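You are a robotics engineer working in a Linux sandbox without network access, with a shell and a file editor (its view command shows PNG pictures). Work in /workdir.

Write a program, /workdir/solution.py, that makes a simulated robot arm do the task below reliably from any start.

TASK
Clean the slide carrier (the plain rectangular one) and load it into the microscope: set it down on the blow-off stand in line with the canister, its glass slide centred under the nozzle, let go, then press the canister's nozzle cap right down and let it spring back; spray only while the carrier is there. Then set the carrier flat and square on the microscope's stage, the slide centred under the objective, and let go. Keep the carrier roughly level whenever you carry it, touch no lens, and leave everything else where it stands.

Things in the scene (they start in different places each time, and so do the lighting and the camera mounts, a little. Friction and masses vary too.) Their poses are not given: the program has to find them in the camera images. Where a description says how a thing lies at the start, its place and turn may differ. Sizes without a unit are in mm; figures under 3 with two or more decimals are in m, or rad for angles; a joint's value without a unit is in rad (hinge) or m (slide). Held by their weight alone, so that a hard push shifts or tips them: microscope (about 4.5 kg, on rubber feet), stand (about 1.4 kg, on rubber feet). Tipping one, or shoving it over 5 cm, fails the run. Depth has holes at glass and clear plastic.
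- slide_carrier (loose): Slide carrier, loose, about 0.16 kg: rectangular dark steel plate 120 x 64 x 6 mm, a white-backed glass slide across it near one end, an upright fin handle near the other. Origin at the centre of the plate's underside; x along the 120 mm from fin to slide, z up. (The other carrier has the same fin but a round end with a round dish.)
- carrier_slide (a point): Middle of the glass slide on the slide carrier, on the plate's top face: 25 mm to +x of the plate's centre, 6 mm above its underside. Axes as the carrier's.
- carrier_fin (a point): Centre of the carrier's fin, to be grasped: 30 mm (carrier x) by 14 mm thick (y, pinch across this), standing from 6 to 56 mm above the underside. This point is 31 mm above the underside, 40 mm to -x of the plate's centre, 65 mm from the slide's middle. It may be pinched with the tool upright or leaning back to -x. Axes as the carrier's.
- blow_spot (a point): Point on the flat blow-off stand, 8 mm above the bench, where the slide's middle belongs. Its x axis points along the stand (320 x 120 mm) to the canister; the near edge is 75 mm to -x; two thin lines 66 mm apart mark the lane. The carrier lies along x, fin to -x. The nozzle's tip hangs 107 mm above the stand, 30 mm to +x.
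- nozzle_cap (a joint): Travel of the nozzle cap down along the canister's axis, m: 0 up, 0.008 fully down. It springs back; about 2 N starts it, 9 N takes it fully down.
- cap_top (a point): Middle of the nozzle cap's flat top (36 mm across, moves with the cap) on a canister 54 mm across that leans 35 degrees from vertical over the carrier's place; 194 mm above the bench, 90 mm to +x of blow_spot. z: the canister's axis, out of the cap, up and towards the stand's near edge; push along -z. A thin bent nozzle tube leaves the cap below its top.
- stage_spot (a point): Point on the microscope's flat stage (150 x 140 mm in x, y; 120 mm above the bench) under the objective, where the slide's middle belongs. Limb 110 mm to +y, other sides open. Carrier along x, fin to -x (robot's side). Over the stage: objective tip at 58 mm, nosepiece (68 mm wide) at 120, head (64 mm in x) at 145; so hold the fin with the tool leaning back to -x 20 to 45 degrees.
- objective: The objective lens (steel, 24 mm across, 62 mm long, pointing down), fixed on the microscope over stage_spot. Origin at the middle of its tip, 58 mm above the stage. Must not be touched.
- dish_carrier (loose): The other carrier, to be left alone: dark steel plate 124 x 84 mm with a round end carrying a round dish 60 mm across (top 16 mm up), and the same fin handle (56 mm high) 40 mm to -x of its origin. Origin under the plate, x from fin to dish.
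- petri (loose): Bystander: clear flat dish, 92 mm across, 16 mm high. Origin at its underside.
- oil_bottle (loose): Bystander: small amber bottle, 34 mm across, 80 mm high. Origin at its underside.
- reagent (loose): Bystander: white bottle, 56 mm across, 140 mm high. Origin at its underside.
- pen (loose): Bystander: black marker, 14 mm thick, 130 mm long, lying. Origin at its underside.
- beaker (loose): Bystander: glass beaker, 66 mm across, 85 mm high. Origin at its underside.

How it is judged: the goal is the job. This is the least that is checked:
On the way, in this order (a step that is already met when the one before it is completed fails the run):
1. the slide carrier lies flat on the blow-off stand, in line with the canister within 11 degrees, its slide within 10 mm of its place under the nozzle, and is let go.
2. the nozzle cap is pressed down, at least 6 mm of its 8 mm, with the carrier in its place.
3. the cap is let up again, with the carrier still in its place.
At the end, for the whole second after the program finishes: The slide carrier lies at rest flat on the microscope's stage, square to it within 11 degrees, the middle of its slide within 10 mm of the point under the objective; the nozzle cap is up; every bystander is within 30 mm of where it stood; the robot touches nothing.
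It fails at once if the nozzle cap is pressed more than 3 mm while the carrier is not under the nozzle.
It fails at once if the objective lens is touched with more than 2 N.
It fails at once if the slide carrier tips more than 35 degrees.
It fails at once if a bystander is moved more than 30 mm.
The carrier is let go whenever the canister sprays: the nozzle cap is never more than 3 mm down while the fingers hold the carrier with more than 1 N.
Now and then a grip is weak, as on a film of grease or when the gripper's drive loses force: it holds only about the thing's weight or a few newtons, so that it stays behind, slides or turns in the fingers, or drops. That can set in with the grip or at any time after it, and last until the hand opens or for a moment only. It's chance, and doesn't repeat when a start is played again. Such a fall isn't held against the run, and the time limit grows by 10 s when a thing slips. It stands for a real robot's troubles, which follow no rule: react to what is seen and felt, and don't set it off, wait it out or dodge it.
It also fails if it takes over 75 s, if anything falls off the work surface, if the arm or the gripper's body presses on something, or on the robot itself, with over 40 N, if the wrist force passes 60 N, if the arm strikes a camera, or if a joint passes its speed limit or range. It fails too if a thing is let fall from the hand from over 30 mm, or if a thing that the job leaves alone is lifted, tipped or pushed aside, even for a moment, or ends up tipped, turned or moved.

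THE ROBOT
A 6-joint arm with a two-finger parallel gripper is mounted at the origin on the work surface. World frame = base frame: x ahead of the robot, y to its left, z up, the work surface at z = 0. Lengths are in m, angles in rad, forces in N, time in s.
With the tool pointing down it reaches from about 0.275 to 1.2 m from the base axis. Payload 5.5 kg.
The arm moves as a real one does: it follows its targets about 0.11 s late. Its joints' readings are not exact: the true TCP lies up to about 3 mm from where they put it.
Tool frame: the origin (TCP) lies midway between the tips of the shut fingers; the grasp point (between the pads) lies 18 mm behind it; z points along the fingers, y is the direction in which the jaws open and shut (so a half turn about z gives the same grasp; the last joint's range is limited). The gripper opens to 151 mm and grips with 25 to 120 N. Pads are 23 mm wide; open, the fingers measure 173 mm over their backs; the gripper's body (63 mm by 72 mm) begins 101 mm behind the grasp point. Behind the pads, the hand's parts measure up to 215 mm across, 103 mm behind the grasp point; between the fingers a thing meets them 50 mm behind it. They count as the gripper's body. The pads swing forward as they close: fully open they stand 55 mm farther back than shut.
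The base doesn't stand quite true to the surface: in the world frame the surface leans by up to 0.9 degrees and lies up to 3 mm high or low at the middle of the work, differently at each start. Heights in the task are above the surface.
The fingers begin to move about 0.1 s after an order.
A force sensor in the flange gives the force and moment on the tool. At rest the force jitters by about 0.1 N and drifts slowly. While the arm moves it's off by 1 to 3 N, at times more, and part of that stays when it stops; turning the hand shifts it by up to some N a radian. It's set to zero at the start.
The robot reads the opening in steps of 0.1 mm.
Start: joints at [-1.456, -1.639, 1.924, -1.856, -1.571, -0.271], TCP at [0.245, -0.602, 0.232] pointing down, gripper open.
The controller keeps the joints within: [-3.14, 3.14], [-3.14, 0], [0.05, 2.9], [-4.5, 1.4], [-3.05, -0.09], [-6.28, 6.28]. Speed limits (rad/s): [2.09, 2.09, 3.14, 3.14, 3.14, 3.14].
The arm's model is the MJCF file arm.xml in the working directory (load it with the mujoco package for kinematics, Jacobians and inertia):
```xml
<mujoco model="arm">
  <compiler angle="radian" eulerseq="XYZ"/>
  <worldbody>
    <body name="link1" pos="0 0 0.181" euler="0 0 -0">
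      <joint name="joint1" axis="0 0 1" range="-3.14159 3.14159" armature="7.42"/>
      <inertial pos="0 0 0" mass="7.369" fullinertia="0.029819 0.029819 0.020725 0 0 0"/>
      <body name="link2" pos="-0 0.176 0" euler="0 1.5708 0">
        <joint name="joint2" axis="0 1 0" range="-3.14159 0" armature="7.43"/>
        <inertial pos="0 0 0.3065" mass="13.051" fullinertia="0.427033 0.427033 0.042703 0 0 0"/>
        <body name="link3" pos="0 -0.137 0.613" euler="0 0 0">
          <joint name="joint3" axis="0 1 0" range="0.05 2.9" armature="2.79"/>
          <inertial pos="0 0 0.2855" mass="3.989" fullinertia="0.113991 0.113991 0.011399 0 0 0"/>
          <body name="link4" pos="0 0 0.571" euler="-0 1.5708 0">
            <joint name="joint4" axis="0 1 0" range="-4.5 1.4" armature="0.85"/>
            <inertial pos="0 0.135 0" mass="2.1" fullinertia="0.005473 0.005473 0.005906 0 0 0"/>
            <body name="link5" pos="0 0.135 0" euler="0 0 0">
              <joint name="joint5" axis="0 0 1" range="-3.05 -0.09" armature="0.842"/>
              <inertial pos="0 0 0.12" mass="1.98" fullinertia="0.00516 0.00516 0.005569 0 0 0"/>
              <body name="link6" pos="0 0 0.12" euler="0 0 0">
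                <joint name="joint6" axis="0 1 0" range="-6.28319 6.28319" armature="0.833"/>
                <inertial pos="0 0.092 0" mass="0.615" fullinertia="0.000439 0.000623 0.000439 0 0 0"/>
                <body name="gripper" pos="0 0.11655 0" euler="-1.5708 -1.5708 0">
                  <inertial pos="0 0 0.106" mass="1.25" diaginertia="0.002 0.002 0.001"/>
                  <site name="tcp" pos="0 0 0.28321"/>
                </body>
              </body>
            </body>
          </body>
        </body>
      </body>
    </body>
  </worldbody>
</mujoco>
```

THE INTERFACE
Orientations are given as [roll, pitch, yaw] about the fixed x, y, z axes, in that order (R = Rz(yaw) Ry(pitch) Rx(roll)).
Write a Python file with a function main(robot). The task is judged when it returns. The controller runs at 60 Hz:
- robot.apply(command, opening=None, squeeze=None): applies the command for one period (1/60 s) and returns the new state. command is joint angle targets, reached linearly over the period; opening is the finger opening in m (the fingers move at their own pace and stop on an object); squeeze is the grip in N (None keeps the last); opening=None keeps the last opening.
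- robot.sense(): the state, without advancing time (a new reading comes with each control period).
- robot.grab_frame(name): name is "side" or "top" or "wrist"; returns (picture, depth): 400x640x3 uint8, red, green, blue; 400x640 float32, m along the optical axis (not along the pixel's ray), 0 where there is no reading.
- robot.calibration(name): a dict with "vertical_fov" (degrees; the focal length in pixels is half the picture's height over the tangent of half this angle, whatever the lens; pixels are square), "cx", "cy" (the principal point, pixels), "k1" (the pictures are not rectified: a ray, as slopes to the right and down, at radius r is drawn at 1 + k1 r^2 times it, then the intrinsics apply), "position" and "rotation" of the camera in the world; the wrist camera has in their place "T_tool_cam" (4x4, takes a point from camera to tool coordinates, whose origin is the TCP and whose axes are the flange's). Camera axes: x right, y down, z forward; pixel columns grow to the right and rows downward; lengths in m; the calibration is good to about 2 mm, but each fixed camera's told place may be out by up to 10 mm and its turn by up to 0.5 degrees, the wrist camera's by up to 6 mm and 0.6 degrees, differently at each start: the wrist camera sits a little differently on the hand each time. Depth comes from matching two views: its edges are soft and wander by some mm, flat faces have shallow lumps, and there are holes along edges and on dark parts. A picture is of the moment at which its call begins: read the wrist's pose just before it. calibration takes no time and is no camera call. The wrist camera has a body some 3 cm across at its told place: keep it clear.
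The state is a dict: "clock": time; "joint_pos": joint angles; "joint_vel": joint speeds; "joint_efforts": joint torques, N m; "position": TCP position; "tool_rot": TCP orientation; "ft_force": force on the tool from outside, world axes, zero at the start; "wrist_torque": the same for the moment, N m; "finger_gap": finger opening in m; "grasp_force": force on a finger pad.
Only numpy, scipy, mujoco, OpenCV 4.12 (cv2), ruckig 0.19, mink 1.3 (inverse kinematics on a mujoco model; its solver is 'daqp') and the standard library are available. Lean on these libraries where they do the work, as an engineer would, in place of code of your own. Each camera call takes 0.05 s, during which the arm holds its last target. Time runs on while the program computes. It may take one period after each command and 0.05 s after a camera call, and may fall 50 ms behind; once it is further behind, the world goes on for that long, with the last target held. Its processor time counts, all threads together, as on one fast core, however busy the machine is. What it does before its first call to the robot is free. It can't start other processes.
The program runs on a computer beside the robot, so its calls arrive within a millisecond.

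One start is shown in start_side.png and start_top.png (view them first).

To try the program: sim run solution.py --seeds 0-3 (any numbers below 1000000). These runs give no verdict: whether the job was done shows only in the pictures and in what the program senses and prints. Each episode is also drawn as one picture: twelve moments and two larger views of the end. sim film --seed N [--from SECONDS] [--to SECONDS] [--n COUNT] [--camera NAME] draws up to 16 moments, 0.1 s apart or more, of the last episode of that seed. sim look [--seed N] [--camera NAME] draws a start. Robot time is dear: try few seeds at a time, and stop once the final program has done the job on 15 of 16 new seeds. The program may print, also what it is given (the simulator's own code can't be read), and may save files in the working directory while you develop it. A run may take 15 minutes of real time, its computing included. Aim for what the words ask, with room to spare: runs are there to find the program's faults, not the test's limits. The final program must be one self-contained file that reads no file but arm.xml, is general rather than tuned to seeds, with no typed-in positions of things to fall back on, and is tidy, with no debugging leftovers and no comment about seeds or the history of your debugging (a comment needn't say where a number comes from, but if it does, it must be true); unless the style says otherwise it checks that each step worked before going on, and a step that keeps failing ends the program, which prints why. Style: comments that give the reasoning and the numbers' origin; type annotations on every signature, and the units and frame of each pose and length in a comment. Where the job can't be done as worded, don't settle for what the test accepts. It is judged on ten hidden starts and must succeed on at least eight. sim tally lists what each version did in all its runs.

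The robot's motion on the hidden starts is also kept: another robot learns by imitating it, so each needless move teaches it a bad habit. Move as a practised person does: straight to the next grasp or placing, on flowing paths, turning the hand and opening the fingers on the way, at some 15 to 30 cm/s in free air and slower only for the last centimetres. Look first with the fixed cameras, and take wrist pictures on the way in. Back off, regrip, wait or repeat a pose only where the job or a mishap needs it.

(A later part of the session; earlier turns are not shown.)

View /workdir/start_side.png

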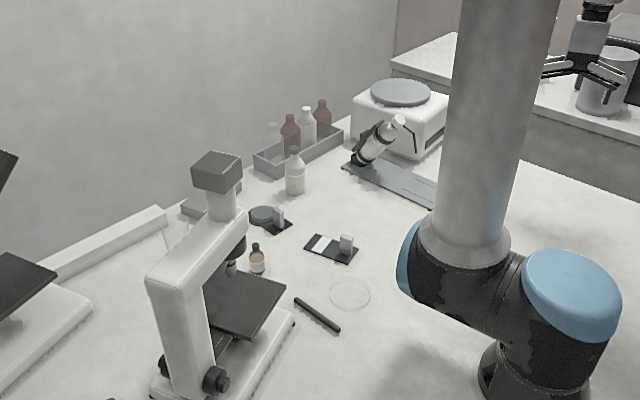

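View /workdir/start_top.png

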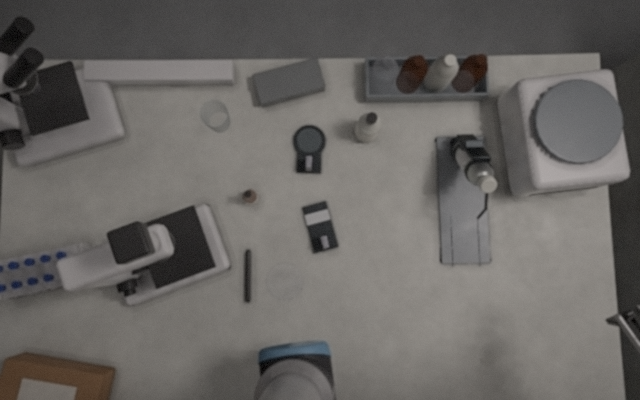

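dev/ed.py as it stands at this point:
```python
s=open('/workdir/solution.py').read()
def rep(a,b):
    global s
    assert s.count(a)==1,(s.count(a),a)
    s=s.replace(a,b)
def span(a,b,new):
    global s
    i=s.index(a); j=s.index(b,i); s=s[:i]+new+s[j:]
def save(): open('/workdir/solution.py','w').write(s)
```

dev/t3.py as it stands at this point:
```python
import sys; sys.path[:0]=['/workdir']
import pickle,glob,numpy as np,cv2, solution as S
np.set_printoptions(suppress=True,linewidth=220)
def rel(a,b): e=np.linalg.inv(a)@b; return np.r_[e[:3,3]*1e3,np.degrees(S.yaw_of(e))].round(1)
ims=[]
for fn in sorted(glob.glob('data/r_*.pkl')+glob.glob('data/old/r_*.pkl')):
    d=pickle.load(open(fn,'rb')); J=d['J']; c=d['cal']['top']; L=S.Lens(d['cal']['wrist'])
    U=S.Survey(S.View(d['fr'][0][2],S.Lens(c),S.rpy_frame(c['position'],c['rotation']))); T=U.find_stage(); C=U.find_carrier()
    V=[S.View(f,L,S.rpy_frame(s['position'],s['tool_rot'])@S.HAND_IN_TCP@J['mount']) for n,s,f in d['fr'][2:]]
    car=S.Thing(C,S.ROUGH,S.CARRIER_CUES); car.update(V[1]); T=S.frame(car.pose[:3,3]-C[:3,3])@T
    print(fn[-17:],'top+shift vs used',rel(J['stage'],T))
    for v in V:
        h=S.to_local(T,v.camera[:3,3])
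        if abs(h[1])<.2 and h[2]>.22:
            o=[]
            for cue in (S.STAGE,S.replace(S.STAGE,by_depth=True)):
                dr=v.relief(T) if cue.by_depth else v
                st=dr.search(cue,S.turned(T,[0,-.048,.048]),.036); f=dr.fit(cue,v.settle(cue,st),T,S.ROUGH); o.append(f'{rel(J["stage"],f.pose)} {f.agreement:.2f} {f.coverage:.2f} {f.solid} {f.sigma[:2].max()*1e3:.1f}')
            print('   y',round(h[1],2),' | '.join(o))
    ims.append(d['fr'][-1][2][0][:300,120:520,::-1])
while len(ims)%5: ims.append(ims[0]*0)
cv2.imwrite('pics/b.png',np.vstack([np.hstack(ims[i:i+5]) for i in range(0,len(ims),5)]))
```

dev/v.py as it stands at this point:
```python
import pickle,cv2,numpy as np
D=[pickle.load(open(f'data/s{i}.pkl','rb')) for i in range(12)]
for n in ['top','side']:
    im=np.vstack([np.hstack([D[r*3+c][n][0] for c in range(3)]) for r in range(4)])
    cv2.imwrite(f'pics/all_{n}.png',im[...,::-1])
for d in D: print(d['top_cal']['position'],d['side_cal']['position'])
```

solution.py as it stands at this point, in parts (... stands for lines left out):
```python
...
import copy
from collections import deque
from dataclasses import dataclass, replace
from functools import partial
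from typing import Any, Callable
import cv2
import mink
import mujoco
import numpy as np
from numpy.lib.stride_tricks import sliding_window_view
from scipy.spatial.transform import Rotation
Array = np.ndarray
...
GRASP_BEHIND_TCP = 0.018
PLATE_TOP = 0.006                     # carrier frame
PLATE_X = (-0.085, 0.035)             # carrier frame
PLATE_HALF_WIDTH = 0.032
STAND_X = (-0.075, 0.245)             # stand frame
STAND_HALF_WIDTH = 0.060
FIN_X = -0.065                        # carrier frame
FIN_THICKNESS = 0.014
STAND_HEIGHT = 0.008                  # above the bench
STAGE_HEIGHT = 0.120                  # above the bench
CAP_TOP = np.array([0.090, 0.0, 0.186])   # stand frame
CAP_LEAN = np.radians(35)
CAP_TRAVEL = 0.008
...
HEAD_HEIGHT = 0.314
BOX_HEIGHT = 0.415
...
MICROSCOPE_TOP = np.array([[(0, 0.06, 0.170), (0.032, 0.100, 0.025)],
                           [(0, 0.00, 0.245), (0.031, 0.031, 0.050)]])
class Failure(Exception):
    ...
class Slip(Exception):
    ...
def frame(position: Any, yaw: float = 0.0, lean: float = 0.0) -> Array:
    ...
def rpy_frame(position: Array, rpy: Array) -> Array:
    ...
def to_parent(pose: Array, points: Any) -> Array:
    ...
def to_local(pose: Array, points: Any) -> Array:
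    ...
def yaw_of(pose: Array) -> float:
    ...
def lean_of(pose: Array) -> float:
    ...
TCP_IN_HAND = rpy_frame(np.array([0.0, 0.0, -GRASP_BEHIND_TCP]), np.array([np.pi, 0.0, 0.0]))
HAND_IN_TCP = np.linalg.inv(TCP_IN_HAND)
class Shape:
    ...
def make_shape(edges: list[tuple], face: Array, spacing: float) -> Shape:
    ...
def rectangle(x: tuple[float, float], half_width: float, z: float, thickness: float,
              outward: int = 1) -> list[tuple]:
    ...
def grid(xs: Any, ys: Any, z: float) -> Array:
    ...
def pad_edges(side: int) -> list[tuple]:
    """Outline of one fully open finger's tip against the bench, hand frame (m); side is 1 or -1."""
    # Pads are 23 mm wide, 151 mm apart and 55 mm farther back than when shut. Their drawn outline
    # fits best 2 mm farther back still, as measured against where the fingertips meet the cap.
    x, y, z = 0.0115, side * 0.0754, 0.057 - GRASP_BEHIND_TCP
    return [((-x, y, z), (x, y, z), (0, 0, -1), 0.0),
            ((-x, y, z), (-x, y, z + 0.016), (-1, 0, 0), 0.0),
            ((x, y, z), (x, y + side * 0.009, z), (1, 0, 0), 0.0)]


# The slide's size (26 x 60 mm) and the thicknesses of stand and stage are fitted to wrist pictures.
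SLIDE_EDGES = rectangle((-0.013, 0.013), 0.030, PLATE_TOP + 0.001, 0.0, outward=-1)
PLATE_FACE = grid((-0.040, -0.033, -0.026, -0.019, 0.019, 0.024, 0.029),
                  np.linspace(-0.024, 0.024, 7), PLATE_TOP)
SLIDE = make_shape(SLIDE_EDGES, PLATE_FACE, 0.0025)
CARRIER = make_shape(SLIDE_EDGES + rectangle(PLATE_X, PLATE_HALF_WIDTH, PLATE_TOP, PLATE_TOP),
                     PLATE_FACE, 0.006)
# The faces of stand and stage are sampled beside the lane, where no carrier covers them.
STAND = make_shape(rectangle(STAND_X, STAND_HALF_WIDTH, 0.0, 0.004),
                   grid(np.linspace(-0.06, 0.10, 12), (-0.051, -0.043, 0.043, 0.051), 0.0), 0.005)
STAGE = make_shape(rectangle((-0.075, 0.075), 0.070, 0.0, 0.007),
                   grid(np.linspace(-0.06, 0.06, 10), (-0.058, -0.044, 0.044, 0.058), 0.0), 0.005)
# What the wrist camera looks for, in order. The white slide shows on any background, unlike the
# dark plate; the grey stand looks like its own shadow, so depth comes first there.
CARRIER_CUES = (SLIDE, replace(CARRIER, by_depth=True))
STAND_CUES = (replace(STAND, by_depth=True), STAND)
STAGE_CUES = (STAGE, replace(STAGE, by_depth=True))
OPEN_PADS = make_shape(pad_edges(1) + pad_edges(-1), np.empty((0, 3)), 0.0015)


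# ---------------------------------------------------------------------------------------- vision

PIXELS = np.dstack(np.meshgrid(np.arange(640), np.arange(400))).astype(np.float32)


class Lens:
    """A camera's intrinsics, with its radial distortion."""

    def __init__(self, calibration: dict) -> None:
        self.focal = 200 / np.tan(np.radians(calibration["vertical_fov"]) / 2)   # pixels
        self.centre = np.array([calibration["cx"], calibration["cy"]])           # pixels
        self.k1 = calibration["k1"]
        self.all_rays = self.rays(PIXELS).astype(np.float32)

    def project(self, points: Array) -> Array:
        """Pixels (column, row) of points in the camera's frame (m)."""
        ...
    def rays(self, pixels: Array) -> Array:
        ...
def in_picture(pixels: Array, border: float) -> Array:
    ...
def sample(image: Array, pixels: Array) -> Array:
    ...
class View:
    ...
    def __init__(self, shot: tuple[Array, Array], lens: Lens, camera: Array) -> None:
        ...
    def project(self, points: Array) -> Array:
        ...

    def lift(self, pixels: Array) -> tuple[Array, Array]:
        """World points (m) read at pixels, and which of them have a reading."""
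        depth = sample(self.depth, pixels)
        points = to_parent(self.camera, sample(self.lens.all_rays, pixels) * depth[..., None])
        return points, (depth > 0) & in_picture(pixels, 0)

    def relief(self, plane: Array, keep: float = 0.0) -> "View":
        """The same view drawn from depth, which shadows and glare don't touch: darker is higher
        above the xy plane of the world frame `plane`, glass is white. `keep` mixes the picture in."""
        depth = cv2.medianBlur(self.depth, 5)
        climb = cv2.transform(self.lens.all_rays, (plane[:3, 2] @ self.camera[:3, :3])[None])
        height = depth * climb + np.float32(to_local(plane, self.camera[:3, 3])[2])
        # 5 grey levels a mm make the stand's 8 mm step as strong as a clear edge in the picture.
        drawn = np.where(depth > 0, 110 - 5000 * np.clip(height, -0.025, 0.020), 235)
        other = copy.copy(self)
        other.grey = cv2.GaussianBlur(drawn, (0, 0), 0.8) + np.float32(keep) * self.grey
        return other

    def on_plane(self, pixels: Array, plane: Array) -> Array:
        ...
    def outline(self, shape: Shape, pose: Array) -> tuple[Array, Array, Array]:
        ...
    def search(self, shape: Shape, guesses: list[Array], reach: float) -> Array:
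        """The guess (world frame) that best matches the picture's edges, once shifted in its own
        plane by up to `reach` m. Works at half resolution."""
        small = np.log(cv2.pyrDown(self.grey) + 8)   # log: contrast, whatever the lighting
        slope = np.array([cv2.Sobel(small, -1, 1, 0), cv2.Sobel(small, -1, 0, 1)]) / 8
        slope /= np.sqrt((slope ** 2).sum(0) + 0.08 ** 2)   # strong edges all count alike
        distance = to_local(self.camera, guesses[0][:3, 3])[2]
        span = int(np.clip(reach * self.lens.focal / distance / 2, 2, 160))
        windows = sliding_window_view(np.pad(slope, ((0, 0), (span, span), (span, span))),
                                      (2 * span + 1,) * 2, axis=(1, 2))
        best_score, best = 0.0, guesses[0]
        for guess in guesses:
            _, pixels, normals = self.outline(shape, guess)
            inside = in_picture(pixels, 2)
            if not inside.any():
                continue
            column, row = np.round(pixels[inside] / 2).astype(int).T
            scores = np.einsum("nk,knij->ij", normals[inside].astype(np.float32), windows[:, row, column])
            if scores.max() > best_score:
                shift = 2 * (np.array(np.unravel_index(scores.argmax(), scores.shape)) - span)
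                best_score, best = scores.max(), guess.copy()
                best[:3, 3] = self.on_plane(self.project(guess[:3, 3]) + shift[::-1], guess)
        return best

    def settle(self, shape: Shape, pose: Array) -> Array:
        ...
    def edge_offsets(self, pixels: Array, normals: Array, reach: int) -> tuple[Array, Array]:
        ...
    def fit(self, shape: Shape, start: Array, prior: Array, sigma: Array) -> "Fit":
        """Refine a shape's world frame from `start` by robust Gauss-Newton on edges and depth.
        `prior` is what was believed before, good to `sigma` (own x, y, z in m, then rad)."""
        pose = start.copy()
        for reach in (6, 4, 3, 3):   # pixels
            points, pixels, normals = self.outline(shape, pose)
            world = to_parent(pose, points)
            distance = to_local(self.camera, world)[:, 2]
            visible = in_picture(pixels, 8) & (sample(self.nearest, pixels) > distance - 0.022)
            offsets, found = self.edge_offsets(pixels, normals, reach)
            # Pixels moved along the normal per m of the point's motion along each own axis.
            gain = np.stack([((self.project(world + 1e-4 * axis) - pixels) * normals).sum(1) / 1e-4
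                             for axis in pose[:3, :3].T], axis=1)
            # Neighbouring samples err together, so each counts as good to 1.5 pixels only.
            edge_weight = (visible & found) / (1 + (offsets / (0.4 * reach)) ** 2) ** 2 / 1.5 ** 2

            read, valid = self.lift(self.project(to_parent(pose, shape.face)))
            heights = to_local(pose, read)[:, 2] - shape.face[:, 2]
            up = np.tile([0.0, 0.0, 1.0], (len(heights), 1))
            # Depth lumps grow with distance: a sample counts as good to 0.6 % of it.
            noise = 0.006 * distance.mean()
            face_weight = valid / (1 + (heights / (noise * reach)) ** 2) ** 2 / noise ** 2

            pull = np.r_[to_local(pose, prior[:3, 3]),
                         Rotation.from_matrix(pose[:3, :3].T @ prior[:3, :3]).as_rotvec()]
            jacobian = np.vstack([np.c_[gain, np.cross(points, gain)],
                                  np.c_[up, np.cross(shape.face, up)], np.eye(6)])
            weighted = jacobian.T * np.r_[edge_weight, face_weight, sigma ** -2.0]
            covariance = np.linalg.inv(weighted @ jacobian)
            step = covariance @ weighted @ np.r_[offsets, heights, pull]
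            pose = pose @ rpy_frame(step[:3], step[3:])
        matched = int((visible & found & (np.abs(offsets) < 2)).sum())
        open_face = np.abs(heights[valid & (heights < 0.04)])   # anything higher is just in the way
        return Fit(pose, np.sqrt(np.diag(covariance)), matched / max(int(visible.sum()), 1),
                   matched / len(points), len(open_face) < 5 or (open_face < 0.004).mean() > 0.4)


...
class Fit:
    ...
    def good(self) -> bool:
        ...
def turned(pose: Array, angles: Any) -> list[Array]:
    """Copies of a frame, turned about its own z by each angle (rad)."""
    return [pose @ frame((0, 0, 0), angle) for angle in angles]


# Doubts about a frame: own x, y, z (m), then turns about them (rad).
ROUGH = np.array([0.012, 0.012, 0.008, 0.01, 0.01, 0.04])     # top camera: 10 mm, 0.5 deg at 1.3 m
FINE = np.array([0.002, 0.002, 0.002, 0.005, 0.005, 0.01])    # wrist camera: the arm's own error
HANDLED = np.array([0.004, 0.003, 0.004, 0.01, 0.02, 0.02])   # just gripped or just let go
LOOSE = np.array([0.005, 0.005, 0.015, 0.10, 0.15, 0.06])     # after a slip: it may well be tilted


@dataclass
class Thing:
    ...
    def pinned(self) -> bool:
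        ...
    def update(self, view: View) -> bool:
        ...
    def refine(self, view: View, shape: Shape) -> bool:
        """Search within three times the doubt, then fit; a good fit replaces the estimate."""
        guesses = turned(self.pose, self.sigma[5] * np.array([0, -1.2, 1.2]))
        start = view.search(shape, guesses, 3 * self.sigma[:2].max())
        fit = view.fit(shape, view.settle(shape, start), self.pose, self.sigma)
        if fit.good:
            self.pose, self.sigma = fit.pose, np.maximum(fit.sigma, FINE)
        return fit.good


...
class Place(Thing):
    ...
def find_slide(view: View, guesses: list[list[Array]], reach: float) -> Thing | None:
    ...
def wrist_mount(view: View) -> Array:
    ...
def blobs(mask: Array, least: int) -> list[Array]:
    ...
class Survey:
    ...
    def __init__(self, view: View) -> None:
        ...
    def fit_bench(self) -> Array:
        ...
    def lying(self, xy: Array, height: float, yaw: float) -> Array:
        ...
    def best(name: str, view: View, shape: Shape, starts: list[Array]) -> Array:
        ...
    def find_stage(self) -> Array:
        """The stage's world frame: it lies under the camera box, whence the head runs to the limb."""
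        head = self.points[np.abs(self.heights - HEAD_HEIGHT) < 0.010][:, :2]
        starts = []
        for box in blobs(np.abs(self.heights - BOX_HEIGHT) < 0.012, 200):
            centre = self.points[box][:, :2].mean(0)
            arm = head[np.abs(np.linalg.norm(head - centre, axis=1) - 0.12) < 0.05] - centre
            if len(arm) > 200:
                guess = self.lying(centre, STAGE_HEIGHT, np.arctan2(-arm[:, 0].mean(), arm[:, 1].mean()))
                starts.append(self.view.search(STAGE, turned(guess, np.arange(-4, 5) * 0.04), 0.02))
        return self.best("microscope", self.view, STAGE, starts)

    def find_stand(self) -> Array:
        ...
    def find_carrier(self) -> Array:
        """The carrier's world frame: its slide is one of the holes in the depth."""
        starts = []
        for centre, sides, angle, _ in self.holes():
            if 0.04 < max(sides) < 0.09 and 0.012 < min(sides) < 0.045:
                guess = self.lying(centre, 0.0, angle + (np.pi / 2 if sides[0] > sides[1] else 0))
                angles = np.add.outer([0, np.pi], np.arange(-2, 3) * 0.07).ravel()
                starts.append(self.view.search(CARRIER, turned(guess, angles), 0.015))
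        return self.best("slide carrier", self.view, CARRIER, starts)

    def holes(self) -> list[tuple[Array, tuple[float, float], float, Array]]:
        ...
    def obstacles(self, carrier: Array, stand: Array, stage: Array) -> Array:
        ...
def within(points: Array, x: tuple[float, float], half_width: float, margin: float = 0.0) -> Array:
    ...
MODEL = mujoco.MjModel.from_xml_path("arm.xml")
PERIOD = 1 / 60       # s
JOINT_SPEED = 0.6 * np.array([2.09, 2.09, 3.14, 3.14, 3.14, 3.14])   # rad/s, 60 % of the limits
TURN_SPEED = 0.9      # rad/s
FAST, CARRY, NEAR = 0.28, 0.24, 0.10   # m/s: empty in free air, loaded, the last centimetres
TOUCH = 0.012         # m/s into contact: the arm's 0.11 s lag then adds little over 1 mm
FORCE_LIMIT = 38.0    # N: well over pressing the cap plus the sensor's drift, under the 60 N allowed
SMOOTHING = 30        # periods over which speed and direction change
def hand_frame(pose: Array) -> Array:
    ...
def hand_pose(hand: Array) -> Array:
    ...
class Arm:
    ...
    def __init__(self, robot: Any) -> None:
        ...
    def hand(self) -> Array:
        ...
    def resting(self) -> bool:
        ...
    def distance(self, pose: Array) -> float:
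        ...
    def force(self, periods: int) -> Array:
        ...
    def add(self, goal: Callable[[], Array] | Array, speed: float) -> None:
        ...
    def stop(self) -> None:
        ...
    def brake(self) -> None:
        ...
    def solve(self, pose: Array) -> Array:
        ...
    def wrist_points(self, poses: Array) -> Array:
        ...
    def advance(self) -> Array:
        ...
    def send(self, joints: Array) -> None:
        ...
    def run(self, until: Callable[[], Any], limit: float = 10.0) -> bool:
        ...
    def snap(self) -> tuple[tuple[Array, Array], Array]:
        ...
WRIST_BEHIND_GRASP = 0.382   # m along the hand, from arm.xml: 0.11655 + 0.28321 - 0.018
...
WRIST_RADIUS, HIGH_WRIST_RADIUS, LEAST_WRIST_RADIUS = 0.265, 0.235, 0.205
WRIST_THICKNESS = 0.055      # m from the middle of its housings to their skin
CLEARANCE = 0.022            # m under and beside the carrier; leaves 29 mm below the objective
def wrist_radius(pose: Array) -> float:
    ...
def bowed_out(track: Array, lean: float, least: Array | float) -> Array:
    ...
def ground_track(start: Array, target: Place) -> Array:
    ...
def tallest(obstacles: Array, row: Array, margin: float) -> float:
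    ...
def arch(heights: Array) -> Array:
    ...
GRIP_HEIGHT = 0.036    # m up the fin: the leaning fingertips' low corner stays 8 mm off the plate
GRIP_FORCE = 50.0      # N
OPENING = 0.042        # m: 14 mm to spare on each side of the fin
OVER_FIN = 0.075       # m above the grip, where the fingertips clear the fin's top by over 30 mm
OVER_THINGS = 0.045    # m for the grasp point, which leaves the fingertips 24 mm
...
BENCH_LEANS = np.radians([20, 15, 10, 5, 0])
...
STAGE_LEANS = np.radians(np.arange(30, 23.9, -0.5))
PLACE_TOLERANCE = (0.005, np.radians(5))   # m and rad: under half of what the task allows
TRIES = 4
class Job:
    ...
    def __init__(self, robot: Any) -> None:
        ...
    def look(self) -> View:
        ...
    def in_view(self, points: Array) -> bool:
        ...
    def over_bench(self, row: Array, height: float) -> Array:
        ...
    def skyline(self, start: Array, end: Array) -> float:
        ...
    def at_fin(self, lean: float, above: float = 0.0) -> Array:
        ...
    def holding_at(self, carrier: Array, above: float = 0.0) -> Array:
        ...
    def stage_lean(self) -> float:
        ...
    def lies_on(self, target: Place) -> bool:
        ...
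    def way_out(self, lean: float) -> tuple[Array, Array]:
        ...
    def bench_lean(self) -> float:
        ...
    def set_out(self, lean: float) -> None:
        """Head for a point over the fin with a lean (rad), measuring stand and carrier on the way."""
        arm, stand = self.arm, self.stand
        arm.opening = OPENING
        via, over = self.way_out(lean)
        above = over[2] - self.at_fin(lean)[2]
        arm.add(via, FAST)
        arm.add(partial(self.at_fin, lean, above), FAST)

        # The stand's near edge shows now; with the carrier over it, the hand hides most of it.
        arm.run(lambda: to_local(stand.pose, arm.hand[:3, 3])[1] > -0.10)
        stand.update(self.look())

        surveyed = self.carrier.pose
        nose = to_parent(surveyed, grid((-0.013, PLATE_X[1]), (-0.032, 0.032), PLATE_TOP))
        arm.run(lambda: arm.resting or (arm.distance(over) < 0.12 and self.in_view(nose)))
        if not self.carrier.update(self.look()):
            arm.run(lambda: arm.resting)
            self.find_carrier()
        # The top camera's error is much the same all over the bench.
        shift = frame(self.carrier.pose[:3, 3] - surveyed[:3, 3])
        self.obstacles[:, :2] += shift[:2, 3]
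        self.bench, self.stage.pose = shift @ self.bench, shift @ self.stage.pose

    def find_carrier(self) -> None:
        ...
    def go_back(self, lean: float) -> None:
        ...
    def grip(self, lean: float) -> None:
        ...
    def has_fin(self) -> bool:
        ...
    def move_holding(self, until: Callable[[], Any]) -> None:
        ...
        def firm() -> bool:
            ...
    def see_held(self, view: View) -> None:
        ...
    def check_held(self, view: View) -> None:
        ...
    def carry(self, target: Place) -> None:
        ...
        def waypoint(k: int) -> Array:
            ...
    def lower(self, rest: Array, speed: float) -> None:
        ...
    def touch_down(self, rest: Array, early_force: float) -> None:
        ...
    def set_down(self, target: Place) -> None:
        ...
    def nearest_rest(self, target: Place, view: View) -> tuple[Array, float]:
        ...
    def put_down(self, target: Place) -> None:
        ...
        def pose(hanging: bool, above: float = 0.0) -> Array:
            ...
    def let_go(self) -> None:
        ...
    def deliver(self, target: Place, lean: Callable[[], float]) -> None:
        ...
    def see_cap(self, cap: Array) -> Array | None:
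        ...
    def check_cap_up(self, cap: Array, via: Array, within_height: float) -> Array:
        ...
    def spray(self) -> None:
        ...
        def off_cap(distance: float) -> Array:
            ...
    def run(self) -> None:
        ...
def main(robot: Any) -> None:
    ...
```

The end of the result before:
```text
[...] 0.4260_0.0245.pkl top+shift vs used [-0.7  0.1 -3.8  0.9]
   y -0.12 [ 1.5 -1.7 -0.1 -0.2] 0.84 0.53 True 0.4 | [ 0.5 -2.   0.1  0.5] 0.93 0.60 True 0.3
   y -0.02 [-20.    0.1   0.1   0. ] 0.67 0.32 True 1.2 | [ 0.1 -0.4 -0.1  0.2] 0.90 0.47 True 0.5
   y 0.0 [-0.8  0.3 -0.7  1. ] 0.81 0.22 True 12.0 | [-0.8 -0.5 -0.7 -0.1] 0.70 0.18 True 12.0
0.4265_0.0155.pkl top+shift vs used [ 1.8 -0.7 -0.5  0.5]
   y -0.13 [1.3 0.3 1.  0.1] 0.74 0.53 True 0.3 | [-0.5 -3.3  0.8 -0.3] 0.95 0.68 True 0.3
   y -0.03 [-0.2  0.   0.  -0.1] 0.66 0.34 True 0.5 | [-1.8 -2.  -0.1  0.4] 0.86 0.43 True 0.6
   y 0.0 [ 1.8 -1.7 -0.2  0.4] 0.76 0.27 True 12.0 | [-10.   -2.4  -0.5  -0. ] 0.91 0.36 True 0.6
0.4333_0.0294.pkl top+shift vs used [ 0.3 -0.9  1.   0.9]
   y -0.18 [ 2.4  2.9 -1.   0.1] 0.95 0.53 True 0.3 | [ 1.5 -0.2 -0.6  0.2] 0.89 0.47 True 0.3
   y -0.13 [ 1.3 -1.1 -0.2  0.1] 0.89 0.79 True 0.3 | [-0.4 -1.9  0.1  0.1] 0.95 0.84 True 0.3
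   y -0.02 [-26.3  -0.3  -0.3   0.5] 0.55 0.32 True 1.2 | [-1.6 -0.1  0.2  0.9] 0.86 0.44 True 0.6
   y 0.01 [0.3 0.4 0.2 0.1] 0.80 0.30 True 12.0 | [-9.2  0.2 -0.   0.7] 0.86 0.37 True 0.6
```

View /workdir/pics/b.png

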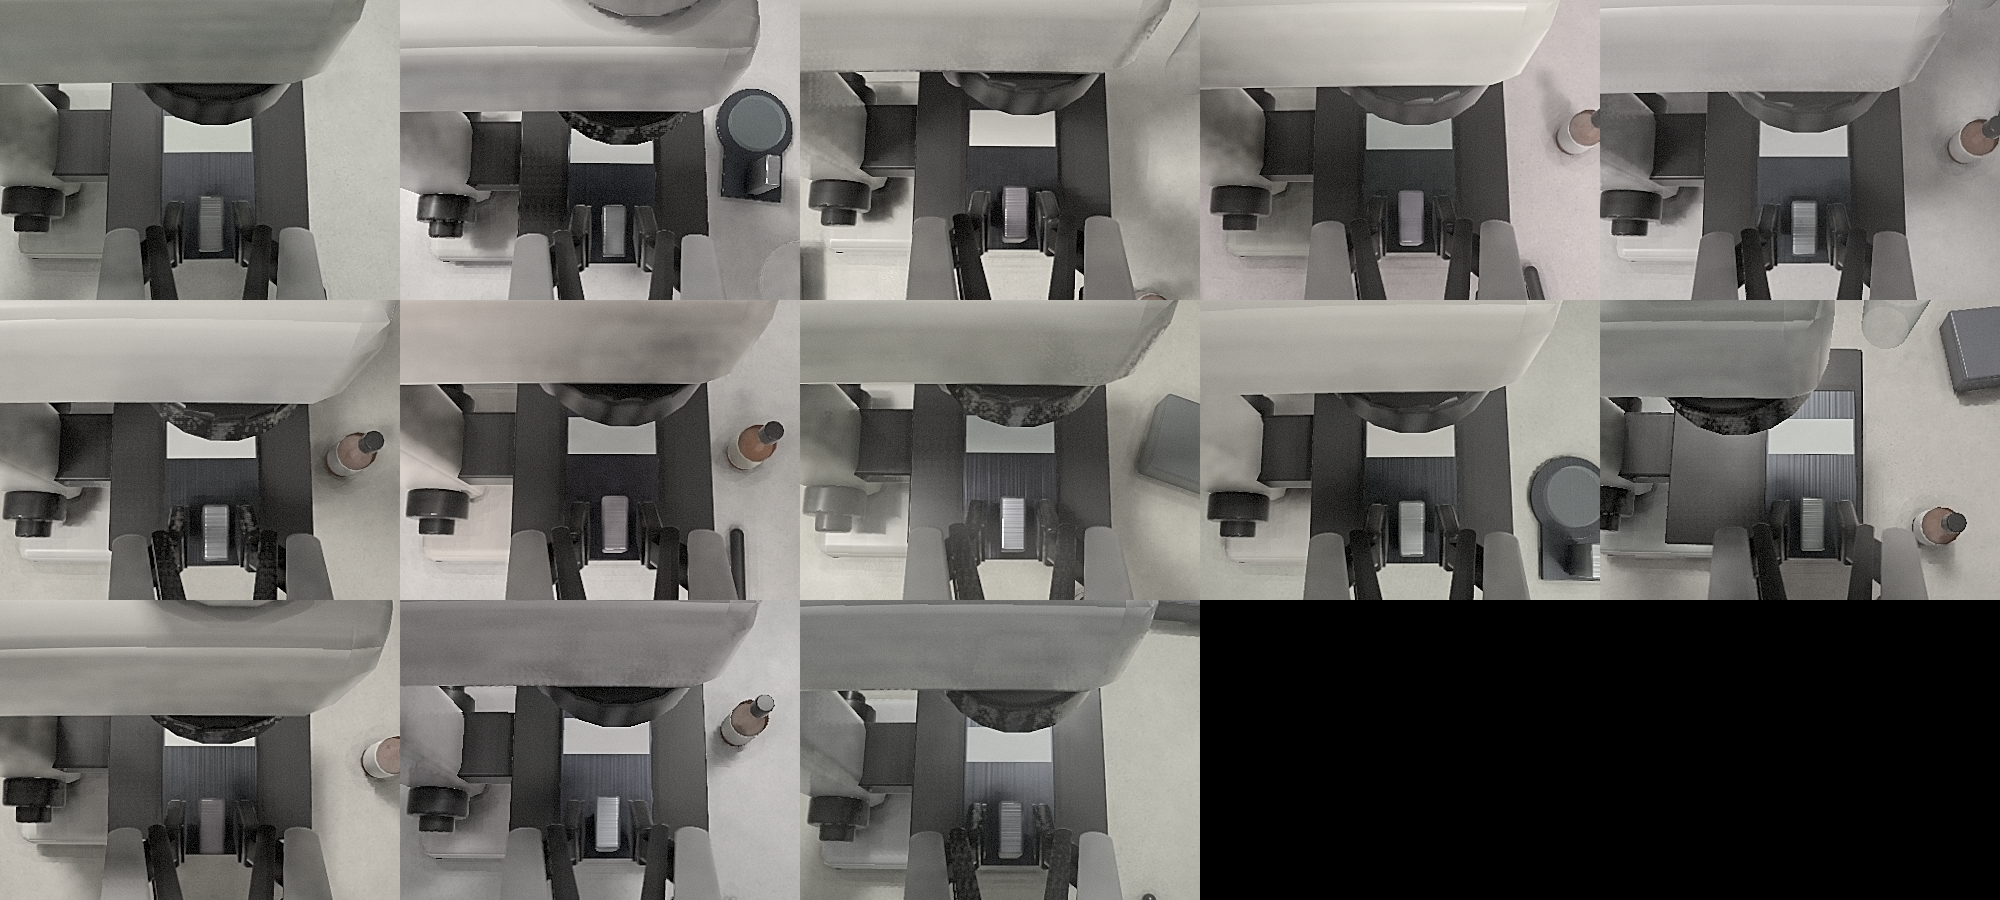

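```bash
cd /workdir; cat > dev/e3.py <<'E'
from ed import *
rep('''        climb = cv2.transform(self.lens.all_rays, (plane[:3, 2] @ self.camera[:3, :3])[None])
        height = depth * climb + np.float32(to_local(plane, self.camera[:3, 3])[2])
''','''        height = self.height_over(plane, depth)
''')
rep('''    def relief(''','''    def height_over(self, plane: Array, depth: Array) -> Array:
        """A depth image (m) turned into heights (m) above the xy plane of the world frame `plane`."""
        climb = cv2.transform(self.lens.all_rays, (plane[:3, 2] @ self.camera[:3, :3])[None])
        return depth * climb + np.float32(to_local(plane, self.camera[:3, 3])[2])

    def relief(''')
rep('''        distance = to_local(self.camera, guesses[0][:3, 3])[2]
''','''        # The hand, and what it carries, must not lend their edges to what lies below.
        slope *= self.height_over(guesses[0], self.nearest)[::2, ::2] < shape.points[:, 2].max() + IN_FRONT
        distance = to_local(self.camera, guesses[0][:3, 3])[2]
''')
rep('distance - 0.022)','distance - IN_FRONT)')
rep('''astype(np.float32)


class Lens''','''astype(np.float32)
IN_FRONT = 0.021   # m: a reading this much nearer than an edge, past any doubt in its height, hides it


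class Lens''')
span('# What the wrist camera looks for','OPEN_PADS =','''# What the wrist camera looks for, in order. The white slide shows on any background, unlike the
# dark plate. Depth comes first for the stand, which looks like its own shadow, and for the stage,
# which glare can make as bright as the microscope's foot below it.
CARRIER_CUES = (SLIDE, replace(CARRIER, by_depth=True))
STAND_CUES = (replace(STAND, by_depth=True), STAND)
STAGE_CUES = (replace(STAGE, by_depth=True), STAGE)
''')
rep('''        if fit.good:
            self.pose, self.sigma = fit.pose, np.maximum(fit.sigma, FINE)
        return fit.good
''','''        # A wide search offers more chances of a wrong match, so it has to agree better.
        if not fit.good or (fit.agreement < 0.7 and not self.pinned):
            return False
        self.pose, self.sigma = fit.pose, np.maximum(fit.sigma, FINE)
        return True
''')
rep('''FINE = np.array''','''ALIGNED = np.array([0.006, 0.006, 0.005, 0.01, 0.01, 0.03])   # the same, less its common shift
FINE = np.array''')
rep('''        self.bench, self.stage.pose = shift @ self.bench, shift @ self.stage.pose
''','''        self.bench = shift @ self.bench
        for place in (self.stand, self.stage):
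            if place.sigma is ROUGH:
                place.pose, place.sigma = shift @ place.pose, ALIGNED
''')
rep('''        starts = []
        for box in''','''        view, starts = self.view.relief(self.bench @ frame((0, 0, STAGE_HEIGHT)), keep=1.0), []
        for box in''')
rep('self.view.search(STAGE','view.search(STAGE')
rep('self.best("microscope", self.view','self.best("microscope", view')
save()
E
python dev/e3.py; OPENBLAS_NUM_THREADS=1 python dev/t3.py | cut -c1-130;  OPENBLAS_NUM_THREADS=1 python - <<'E'
import pickle,numpy as np,solution as S
d=pickle.load(open('data/r_0.4333_0.0294.pkl','rb')); print([(round(s['clock'],2),round(s['grasp_force']),round(s['finger_gap']*1e3,1)) for _,_,s in d['log'] if 13.2<s['clock']<15.3 and abs(s['grasp_force']-50)>2]); print([e[:80] for e in d['ev'] if 'see_held' in e])
of=S.View.fit; LOG=[]
def f(self,*a):
    r=of(self,*a); LOG.append(round(r.coverage,2)); return r
S.View.fit=f
for i in range(12):
    d=pickle.load(open(f'data/s{i}.pkl','rb')); c=d['top_cal']; U=S.Survey(S.View(d['top'],S.Lens(c),S.rpy_frame(c['position'],c['rotation']))); o=[]
    for fn in(U.find_stage,U.find_stand,U.find_carrier): LOG.clear(); T=fn(); o.append((np.round(T[:2,3]*1e3).tolist(),sorted(LOG)[-2:]))
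    c=d['wrist_cal']; LOG.clear(); S.wrist_mount(S.View(d['wrist'],S.Lens(c),S.TCP_IN_HAND@c['T_tool_cam'])); print(o,LOG)
E
```

```text
0.4047_0.0445.pkl top+shift vs used [-2.5 -0.3 -0.5  2.1]
   y -0.14 [ 0.9 -1.4 -1.3  0.1] 0.83 0.75 True 0.3 | [ 0.3 -0.7 -0.8  0.2] 0.93 0.84 True 0.3
   y -0.05 [ 0.2 -0.5 -0.5 -0.1] 0.64 0.29 True 0.4 | [-0.9 -1.  -0.5 -0.2] 0.86 0.38 True 0.4
   y -0.02 [0.1 0.1 0.3 0.2] 0.80 0.38 True 0.6 | [-0.5  0.1  0.8 -0.4] 0.93 0.44 True 0.6
   y 0.01 [-10.    0.2  -0.1   0.2] 0.85 0.35 True 0.4 | [-10.8   0.2  -0.2   0.7] 0.92 0.38 True 0.5
0.4293_0.0159.pkl top+shift vs used [ 0.8 -1.1 -1.   1. ]
   y -0.14 [ 0.8  0.6 -1.   0.2] 0.96 0.78 True 0.3 | [ 0.6 -1.5 -0.6  0.1] 0.89 0.73 True 0.3
   y -0.05 [ 0.3 -0.9 -0.   0.6] 0.64 0.24 True 0.6 | [ 0.  -1.1 -0.2 -0. ] 0.82 0.31 True 0.4
   y -0.01 [22.8  0.1  0.8  0.1] 0.69 0.33 True 0.6 | [ 1.3 -1.   0.1  0.5] 0.94 0.40 True 0.7
   y 0.01 [-9.9 -0.9  0.1  0.1] 0.76 0.28 True 0.5 | [-10.4  -1.   -0.1   0.6] 0.88 0.32 True 0.6
0.4302_0.0233.pkl top+shift vs used [ 3.3 -1.7 -1.2 -0.8]
   y -0.11 [ 0.8 -1.2 -0.3 -0.2] 0.80 0.66 True 0.3 | [-0.4 -2.8 -0.3  0. ] 0.78 0.65 True 0.3
   y -0.03 [-1.   1.1 -0.  -1.4] 0.58 0.22 True 0.5 | [ 0.3 -2.  -0.1  0.8] 0.80 0.30 True 0.6
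   y -0.01 [ 0.7 -0.5  0.3  0.8] 0.75 0.36 True 0.7 | [-0.6 -0.1 -0.3 -0.3] 0.66 0.32 True 0.8
   y 0.01 [-9.   0.3 -0.3  0.1] 0.56 0.23 True 0.4 | [-10.6  -0.3  -0.4   0.3] 0.73 0.30 True 0.7
0.4311_0.0277.pkl top+shift vs used [ 1.4 -2.2 -1.1  2. ]
   y -0.18 [ 1.4 -3.2  0.3  0.4] 1.00 0.72 True 0.3 | [ 0.3 -2.9  0.7  0.2] 0.95 0.69 True 0.3
   y -0.08 [ 0.2 -3.8  0.5 -0.8] 0.77 0.43 True 0.5 | [-1.1 -2.2  0.4  0. ] 0.81 0.45 True 0.4
   y -0.02 [ 0.  -0.1  0.2  0.1] 0.57 0.29 True 0.6 | [-0.6 -0.9  0.2 -0. ] 0.90 0.47 True 0.6
   y -0.01 [-15.5  -0.6  -0.2   0.9] 0.71 0.34 True 0.9 | [-1.7 -0.3  0.3  0.1] 0.75 0.34 True 0.8
   y 0.01 [-8.6 -0.5 -0.   1.6] 0.64 0.25 True 0.5 | [-8.7 -0.6 -0.1  0.8] 0.87 0.34 True 0.6
0.4338_0.0163.pkl top+shift vs used [-0.3 -0.   2.8  1.5]
   y -0.14 [-0.  -1.5  0.4  0.2] 0.94 0.42 True 0.3 | [ 0.6 -1.7  0.4  0.2] 0.90 0.41 True 0.4
   y -0.06 [-0.  -0.1 -0.3 -0.4] 0.67 0.43 True 0.4 | [ 0.1 -1.4 -0.   0.9] 0.81 0.53 True 0.3
   y -0.02 [0.1 0.2 0.4 0.1] 0.77 0.40 True 0.6 | [0.  0.2 0.4 0.7] 0.79 0.41 True 0.8
   y 0.0 [-9.6 -0.   0.2  0.8] 0.74 0.30 True 0.4 | [-9.9 -0.2  0.2  1.6] 0.74 0.30 True 0.6
0.4406_0.0401.pkl top+shift vs used [ 4.1  0.3 -0.9  0.3]
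   y -0.16 [ 1.2 -1.5  1.4 -0.1] 0.99 0.89 True 0.2 | [ 1.  -1.   1.5  0.4] 0.91 0.81 True 0.3
   y -0.06 [ 0.3 -0.3  0.4 -0.1] 0.75 0.33 True 0.4 | [ 0.4 -0.3  0.5 -0.5] 0.87 0.39 True 0.4
   y -0.02 [0.1 0.2 0.6 0.1] 0.82 0.36 True 0.5 | [1.  0.7 0.8 0.5] 0.86 0.38 True 0.7
   y 0.01 [-9.8 -0.2 -0.   0. ] 0.75 0.26 True 0.6 | [-11.   -0.3   0.1  -0.4] 0.89 0.34 True 0.7
0.4690_0.0352.pkl top+shift vs used [-5.3  0.2 -4.   1.2]
   y -0.14 [ 0.3 -3.7 -0.6 -0.8] 0.76 0.68 True 0.4 | [-0.9 -2.9 -0.5 -0.3] 0.86 0.77 True 0.3
   y -0.05 [-1.2 -3.8 -0.7 -1.7] 0.58 0.27 True 0.6 | [-1.3 -2.1 -0.6 -0.7] 0.65 0.30 True 0.5
   y -0.02 [ 0.1 -0.1  0.2  0.2] 0.75 0.38 True 0.6 | [-2.3 -1.  -0.4 -0.6] 0.71 0.35 True 0.8
   y 0.01 [-9.6  0.4 -1.  -0.2] 0.56 0.23 True 0.4 | [-10.1  -1.6  -1.1  -0.9] 0.62 0.26 True 0.5
0.4143_0.0539.pkl top+shift vs used [ 1.5 -0.2  0.8  1.9]
   y -0.12 [ 1.7 -0.7  0.7 -0. ] 0.80 0.54 True 0.3 | [ 1.1 -1.6  0.6 -0.5] 0.89 0.61 True 0.3
   y -0.02 [-0.3 -0.1 -0.1 -0.1] 0.83 0.42 True 0.5 | [-0.4 -0.3  0.1 -0.2] 0.93 0.47 True 0.5
   y 0.01 [-9.9 -0.  -0.5  0.3] 0.78 0.30 True 0.4 | [-10.4  -0.2  -0.3  -0.1] 0.85 0.34 True 0.5
0.4146_0.0183.pkl top+shift vs used [ 2.  -0.3 -3.   0.4]
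   y -0.14 [ 1.4 -0.8 -0.2  0.1] 0.99 0.89 True 0.2 | [ 0.8 -0.7  0.1 -0.1] 0.90 0.81 True 0.3
   y -0.03 [ 0.  -0.1 -0.1  0.1] 0.83 0.41 True 0.5 | [-0.4 -0.1  0.4 -0.3] 0.92 0.47 True 0.6
   y 0.0 [-9.7  0.3  0.3  0.4] 0.81 0.33 True 0.4 | [-10.3  -0.1   0.4   0.5] 0.94 0.38 True 0.5
0.4203_0.0133.pkl top+shift vs used [ 1.  34.5  0.5 -0.4]
   y -0.14 [ 0.1 32.7 -0.  -0.3] 0.84 0.72 True 0.2 | [-0.8 30.4  0.3 -0.4] 0.90 0.79 True 0.3
   y -0.06 [-1.1 32.2 -0.4 -0.5] 0.75 0.34 True 0.4 | [-0.8 30.2  0.1 -0.4] 0.73 0.33 True 0.5
   y -0.03 [-1.4 32.4  1.5 -0.2] 0.82 0.41 True 0.6 | [ 0.3 31.6  1.8  1. ] 0.55 0.27 True 0.8
0.4260_0.0245.pkl top+shift vs used [-0.   1.3 -3.8  0.2]
   y -0.12 [ 1.5 -1.5 -0.2 -0.2] 0.81 0.51 True 0.3 | [ 0.5 -2.   0.1  0.3] 0.95 0.60 True 0.3
   y -0.03 [-0.   0.1  0.  -0. ] 0.83 0.42 True 0.4 | [-0.7 -0.4 -0.6 -0.1] 0.95 0.50 True 0.5
   y 0.0 [-0.   0.3 -0.6  1.1] 0.77 0.21 True 12.0 | [-9.7 -0.4 -0.5  0.1] 0.68 0.18 True 1.0
0.4265_0.0155.pkl top+shift vs used [ 2.9 -2.6 -0.5 -1.3]
   y -0.13 [1.2 0.2 0.9 0.3] 0.71 0.50 True 0.3 | [-0.5 -3.2  0.8 -0.5] 0.94 0.67 True 0.3
   y -0.03 [-0.2  0.   0.  -0.1] 0.66 0.34 True 0.5 | [-1.3 -1.6  0.2 -0.2] 0.88 0.44 True 0.6
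   y -0.0 [ 2.8 -1.6 -0.4  0.3] 0.78 0.28 True 12.0 | [-9.8 -2.5 -0.6 -0.3] 0.94 0.38 True 0.5
0.4333_0.0294.pkl top+shift vs used [ 1.1 -0.7  1.2  0.2]
   y -0.18 [ 2.5  2.3 -0.8 -0.1] 0.77 0.43 True 0.4 | [ 1.6 -0.2 -0.7  0.1] 0.90 0.49 True 0.3
   y -0.13 [ 1.2 -1.  -0.2  0. ] 0.87 0.78 True 0.3 | [-0.2 -1.9  0.   0.2] 0.96 0.85 True 0.3
   y -0.02 [-0.1 -0.  -0.   0. ] 0.83 0.42 True 0.5 | [-1.7 -0.1  0.1  0.6] 0.86 0.44 True 0.6
   y 0.0 [-9.   0.3 -0.2  0. ] 0.84 0.35 True 0.4 | [-9.   0.1 -0.1  0.4] 0.90 0.38 True 0.6
[(13.21, 0, 19.6), (13.22, 0, 17.1), (13.24, 1, 14.4), (13.26, 45, 12.4), (13.54, 33, 12.9), (13.56, 32, 12.9), (13.57, 28, 13.1), (13.59, 28, 13.1), (13.61, 27, 13.1), (13.62, 26, 13.1), (13.64, 26, 13.1), (13.66, 26, 13.1), (13.68, 55, 12.1), (13.69, 55, 12.1), (13.71, 55, 12.1), (13.72, 55, 12.1), (13.79, 56, 12.1), (13.81, 55, 12.1), (13.82, 56, 12.1), (13.84, 56, 12.1), (13.86, 56, 12.1), (13.88, 56, 12.1), (13.89, 56, 12.1), (13.91, 56, 12.1), (13.93, 56, 12.1), (13.94, 56, 12.1), (13.96, 56, 12.1), (13.97, 56, 12.1), (13.99, 56, 12.1), (14.01, 56, 12.1), (14.03, 56, 12.1), (14.04, 56, 12.1), (14.06, 56, 12.1), (14.07, 56, 12.1), (14.09, 56, 12.1), (14.11, 56, 12.1), (14.12, 56, 12.1), (14.14, 56, 12.1), (14.16, 56, 12.1), (14.18, 56, 12.1), (14.19, 56, 12.1), (14.21, 56, 12.1), (14.22, 56, 12.1), (14.24, 56, 12.1), (14.26, 56, 12.1), (14.28, 56, 12.1), (14.29, 56, 12.1), (14.31, 56, 12.1), (14.32, 56, 12.1), (14.34, 56, 12.1), (14.36, 56, 12.1), (14.38, 56, 12.1), (14.39, 56, 12.1), (14.41, 56, 12.1), (14.43, 56, 12.1), (14.44, 56, 12.1), (14.46, 56, 12.1), (14.47, 56, 12.1), (14.49, 56, 12.1), (14.51, 56, 12.1), (14.53, 56, 12.1), (14.54, 56, 12.1), (14.56, 56, 12.1), (14.57, 56, 12.1), (14.59, 56, 12.1), (14.61, 56, 12.1), (14.62, 56, 12.1), (14.64, 56, 12.1), (14.66, 56, 12.1), (14.68, 56, 12.1), (14.69, 56, 12.1), (14.71, 56, 12.1), (14.72, 56, 12.1), (14.74, 56, 12.1), (14.76, 56, 12.1), (14.78, 56, 12.1), (14.79, 56, 12.1), (14.81, 56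, 12.1), (14.82, 56, 12.1), (14.84, 56, 12.1), (14.86, 56, 12.1), (14.88, 56, 12.1), (14.89, 56, 12.1), (14.91, 56, 12.1), (14.93, 56, 12.1), (14.94, 56, 12.1), (14.96, 56, 12.1), (14.97, 56, 12.1), (14.99, 56, 12.1), (15.01, 56, 12.1), (15.03, 56, 12.1), (15.04, 56, 12.1), (15.06, 56, 12.1), (15.07, 56, 12.1), (15.09, 56, 12.1), (15.11, 56, 12.1), (15.12, 56, 12.1), (15.14, 56, 12.1), (15.16, 56, 12.1), (15.18, 56, 12.1), (15.19, 56, 12.1), (15.21, 56, 12.1), (15.22, 56, 12.1), (15.29, 56, 12.1)]
[' 4.72 see_held -> None held [-64.8, -0.0, 36.2, 0.1, 20.1]  ', ' 5.91 see_held -> None held [-64.6, 0.1, 36.7, 0.1, 19.9]  ', ' 6.62 see_held -> None held [-64.7, -0.1, 36.3, 0.1, 20.1]  ', ' 7.14 see_held -> None held [-64.6, -0.0, 36.4, 0.1, 20.0]  ', '13.72 see_held -> None held [-64.8, 0.2, 38.2, 0.1, 32.6]  ', '15.22 see_held -> None held [-65.3, 0.4, 37.2, 0.1, 33.4]  ', '15.97 see_held -> None held [-65.5, 0.3, 37.5, 0.2, 33.5]  ', '16.51 see_held -> None held [-65.4, 0.4, 37.6, 0.3, 33.3]  ']
[([493.0, 243.0], [0.6]), ([436.0, -230.0], [0.76]), ([604.0, -110.0], [0.24, 0.9])] [0.84]
[([553.0, 232.0], [0.62]), ([442.0, -376.0], [0.63]), ([683.0, -2.0], [0.18, 0.86])] [0.89]
[([468.0, 181.0], [0.78]), ([462.0, -327.0], [0.01, 0.66]), ([623.0, -113.0], [0.23, 0.89])] [0.88]
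[([552.0, 263.0], [0.66]), ([427.0, -193.0], [0.75]), ([706.0, -94.0], [0.22, 0.84])] [0.86]
[([596.0, 334.0], [0.54]), ([471.0, -162.0], [0.84]), ([593.0, 129.0], [0.24, 0.93])] [0.78]
[([588.0, 309.0], [0.65]), ([425.0, -329.0], [0.69]), ([529.0, 116.0], [0.11, 0.9])] [0.81]
[([534.0, 238.0], [0.66]), ([477.0, -157.0], [0.83]), ([550.0, 73.0], [0.24, 0.93])] [0.84]
[([515.0, 285.0], [0.72]), ([482.0, -251.0], [0.72]), ([682.0, -82.0], [0.09, 0.91])] [0.88]
[([495.0, 223.0], [0.6]), ([478.0, -214.0], [0.78]), ([728.0, -48.0], [0.18, 0.96])] [0.88]
[([586.0, 316.0], [0.6]), ([486.0, -250.0], [0.74]), ([691.0, -105.0], [0.21, 0.96])] [0.88]
[([431.0, 280.0], [0.81]), ([397.0, -270.0], [0.72]), ([561.0, 31.0], [0.14, 0.87])] [0.89]
[([495.0, 282.0], [0.76]), ([501.0, -227.0], [0.8]), ([547.0, 10.0], [0.1, 0.92])] [0.86]
```

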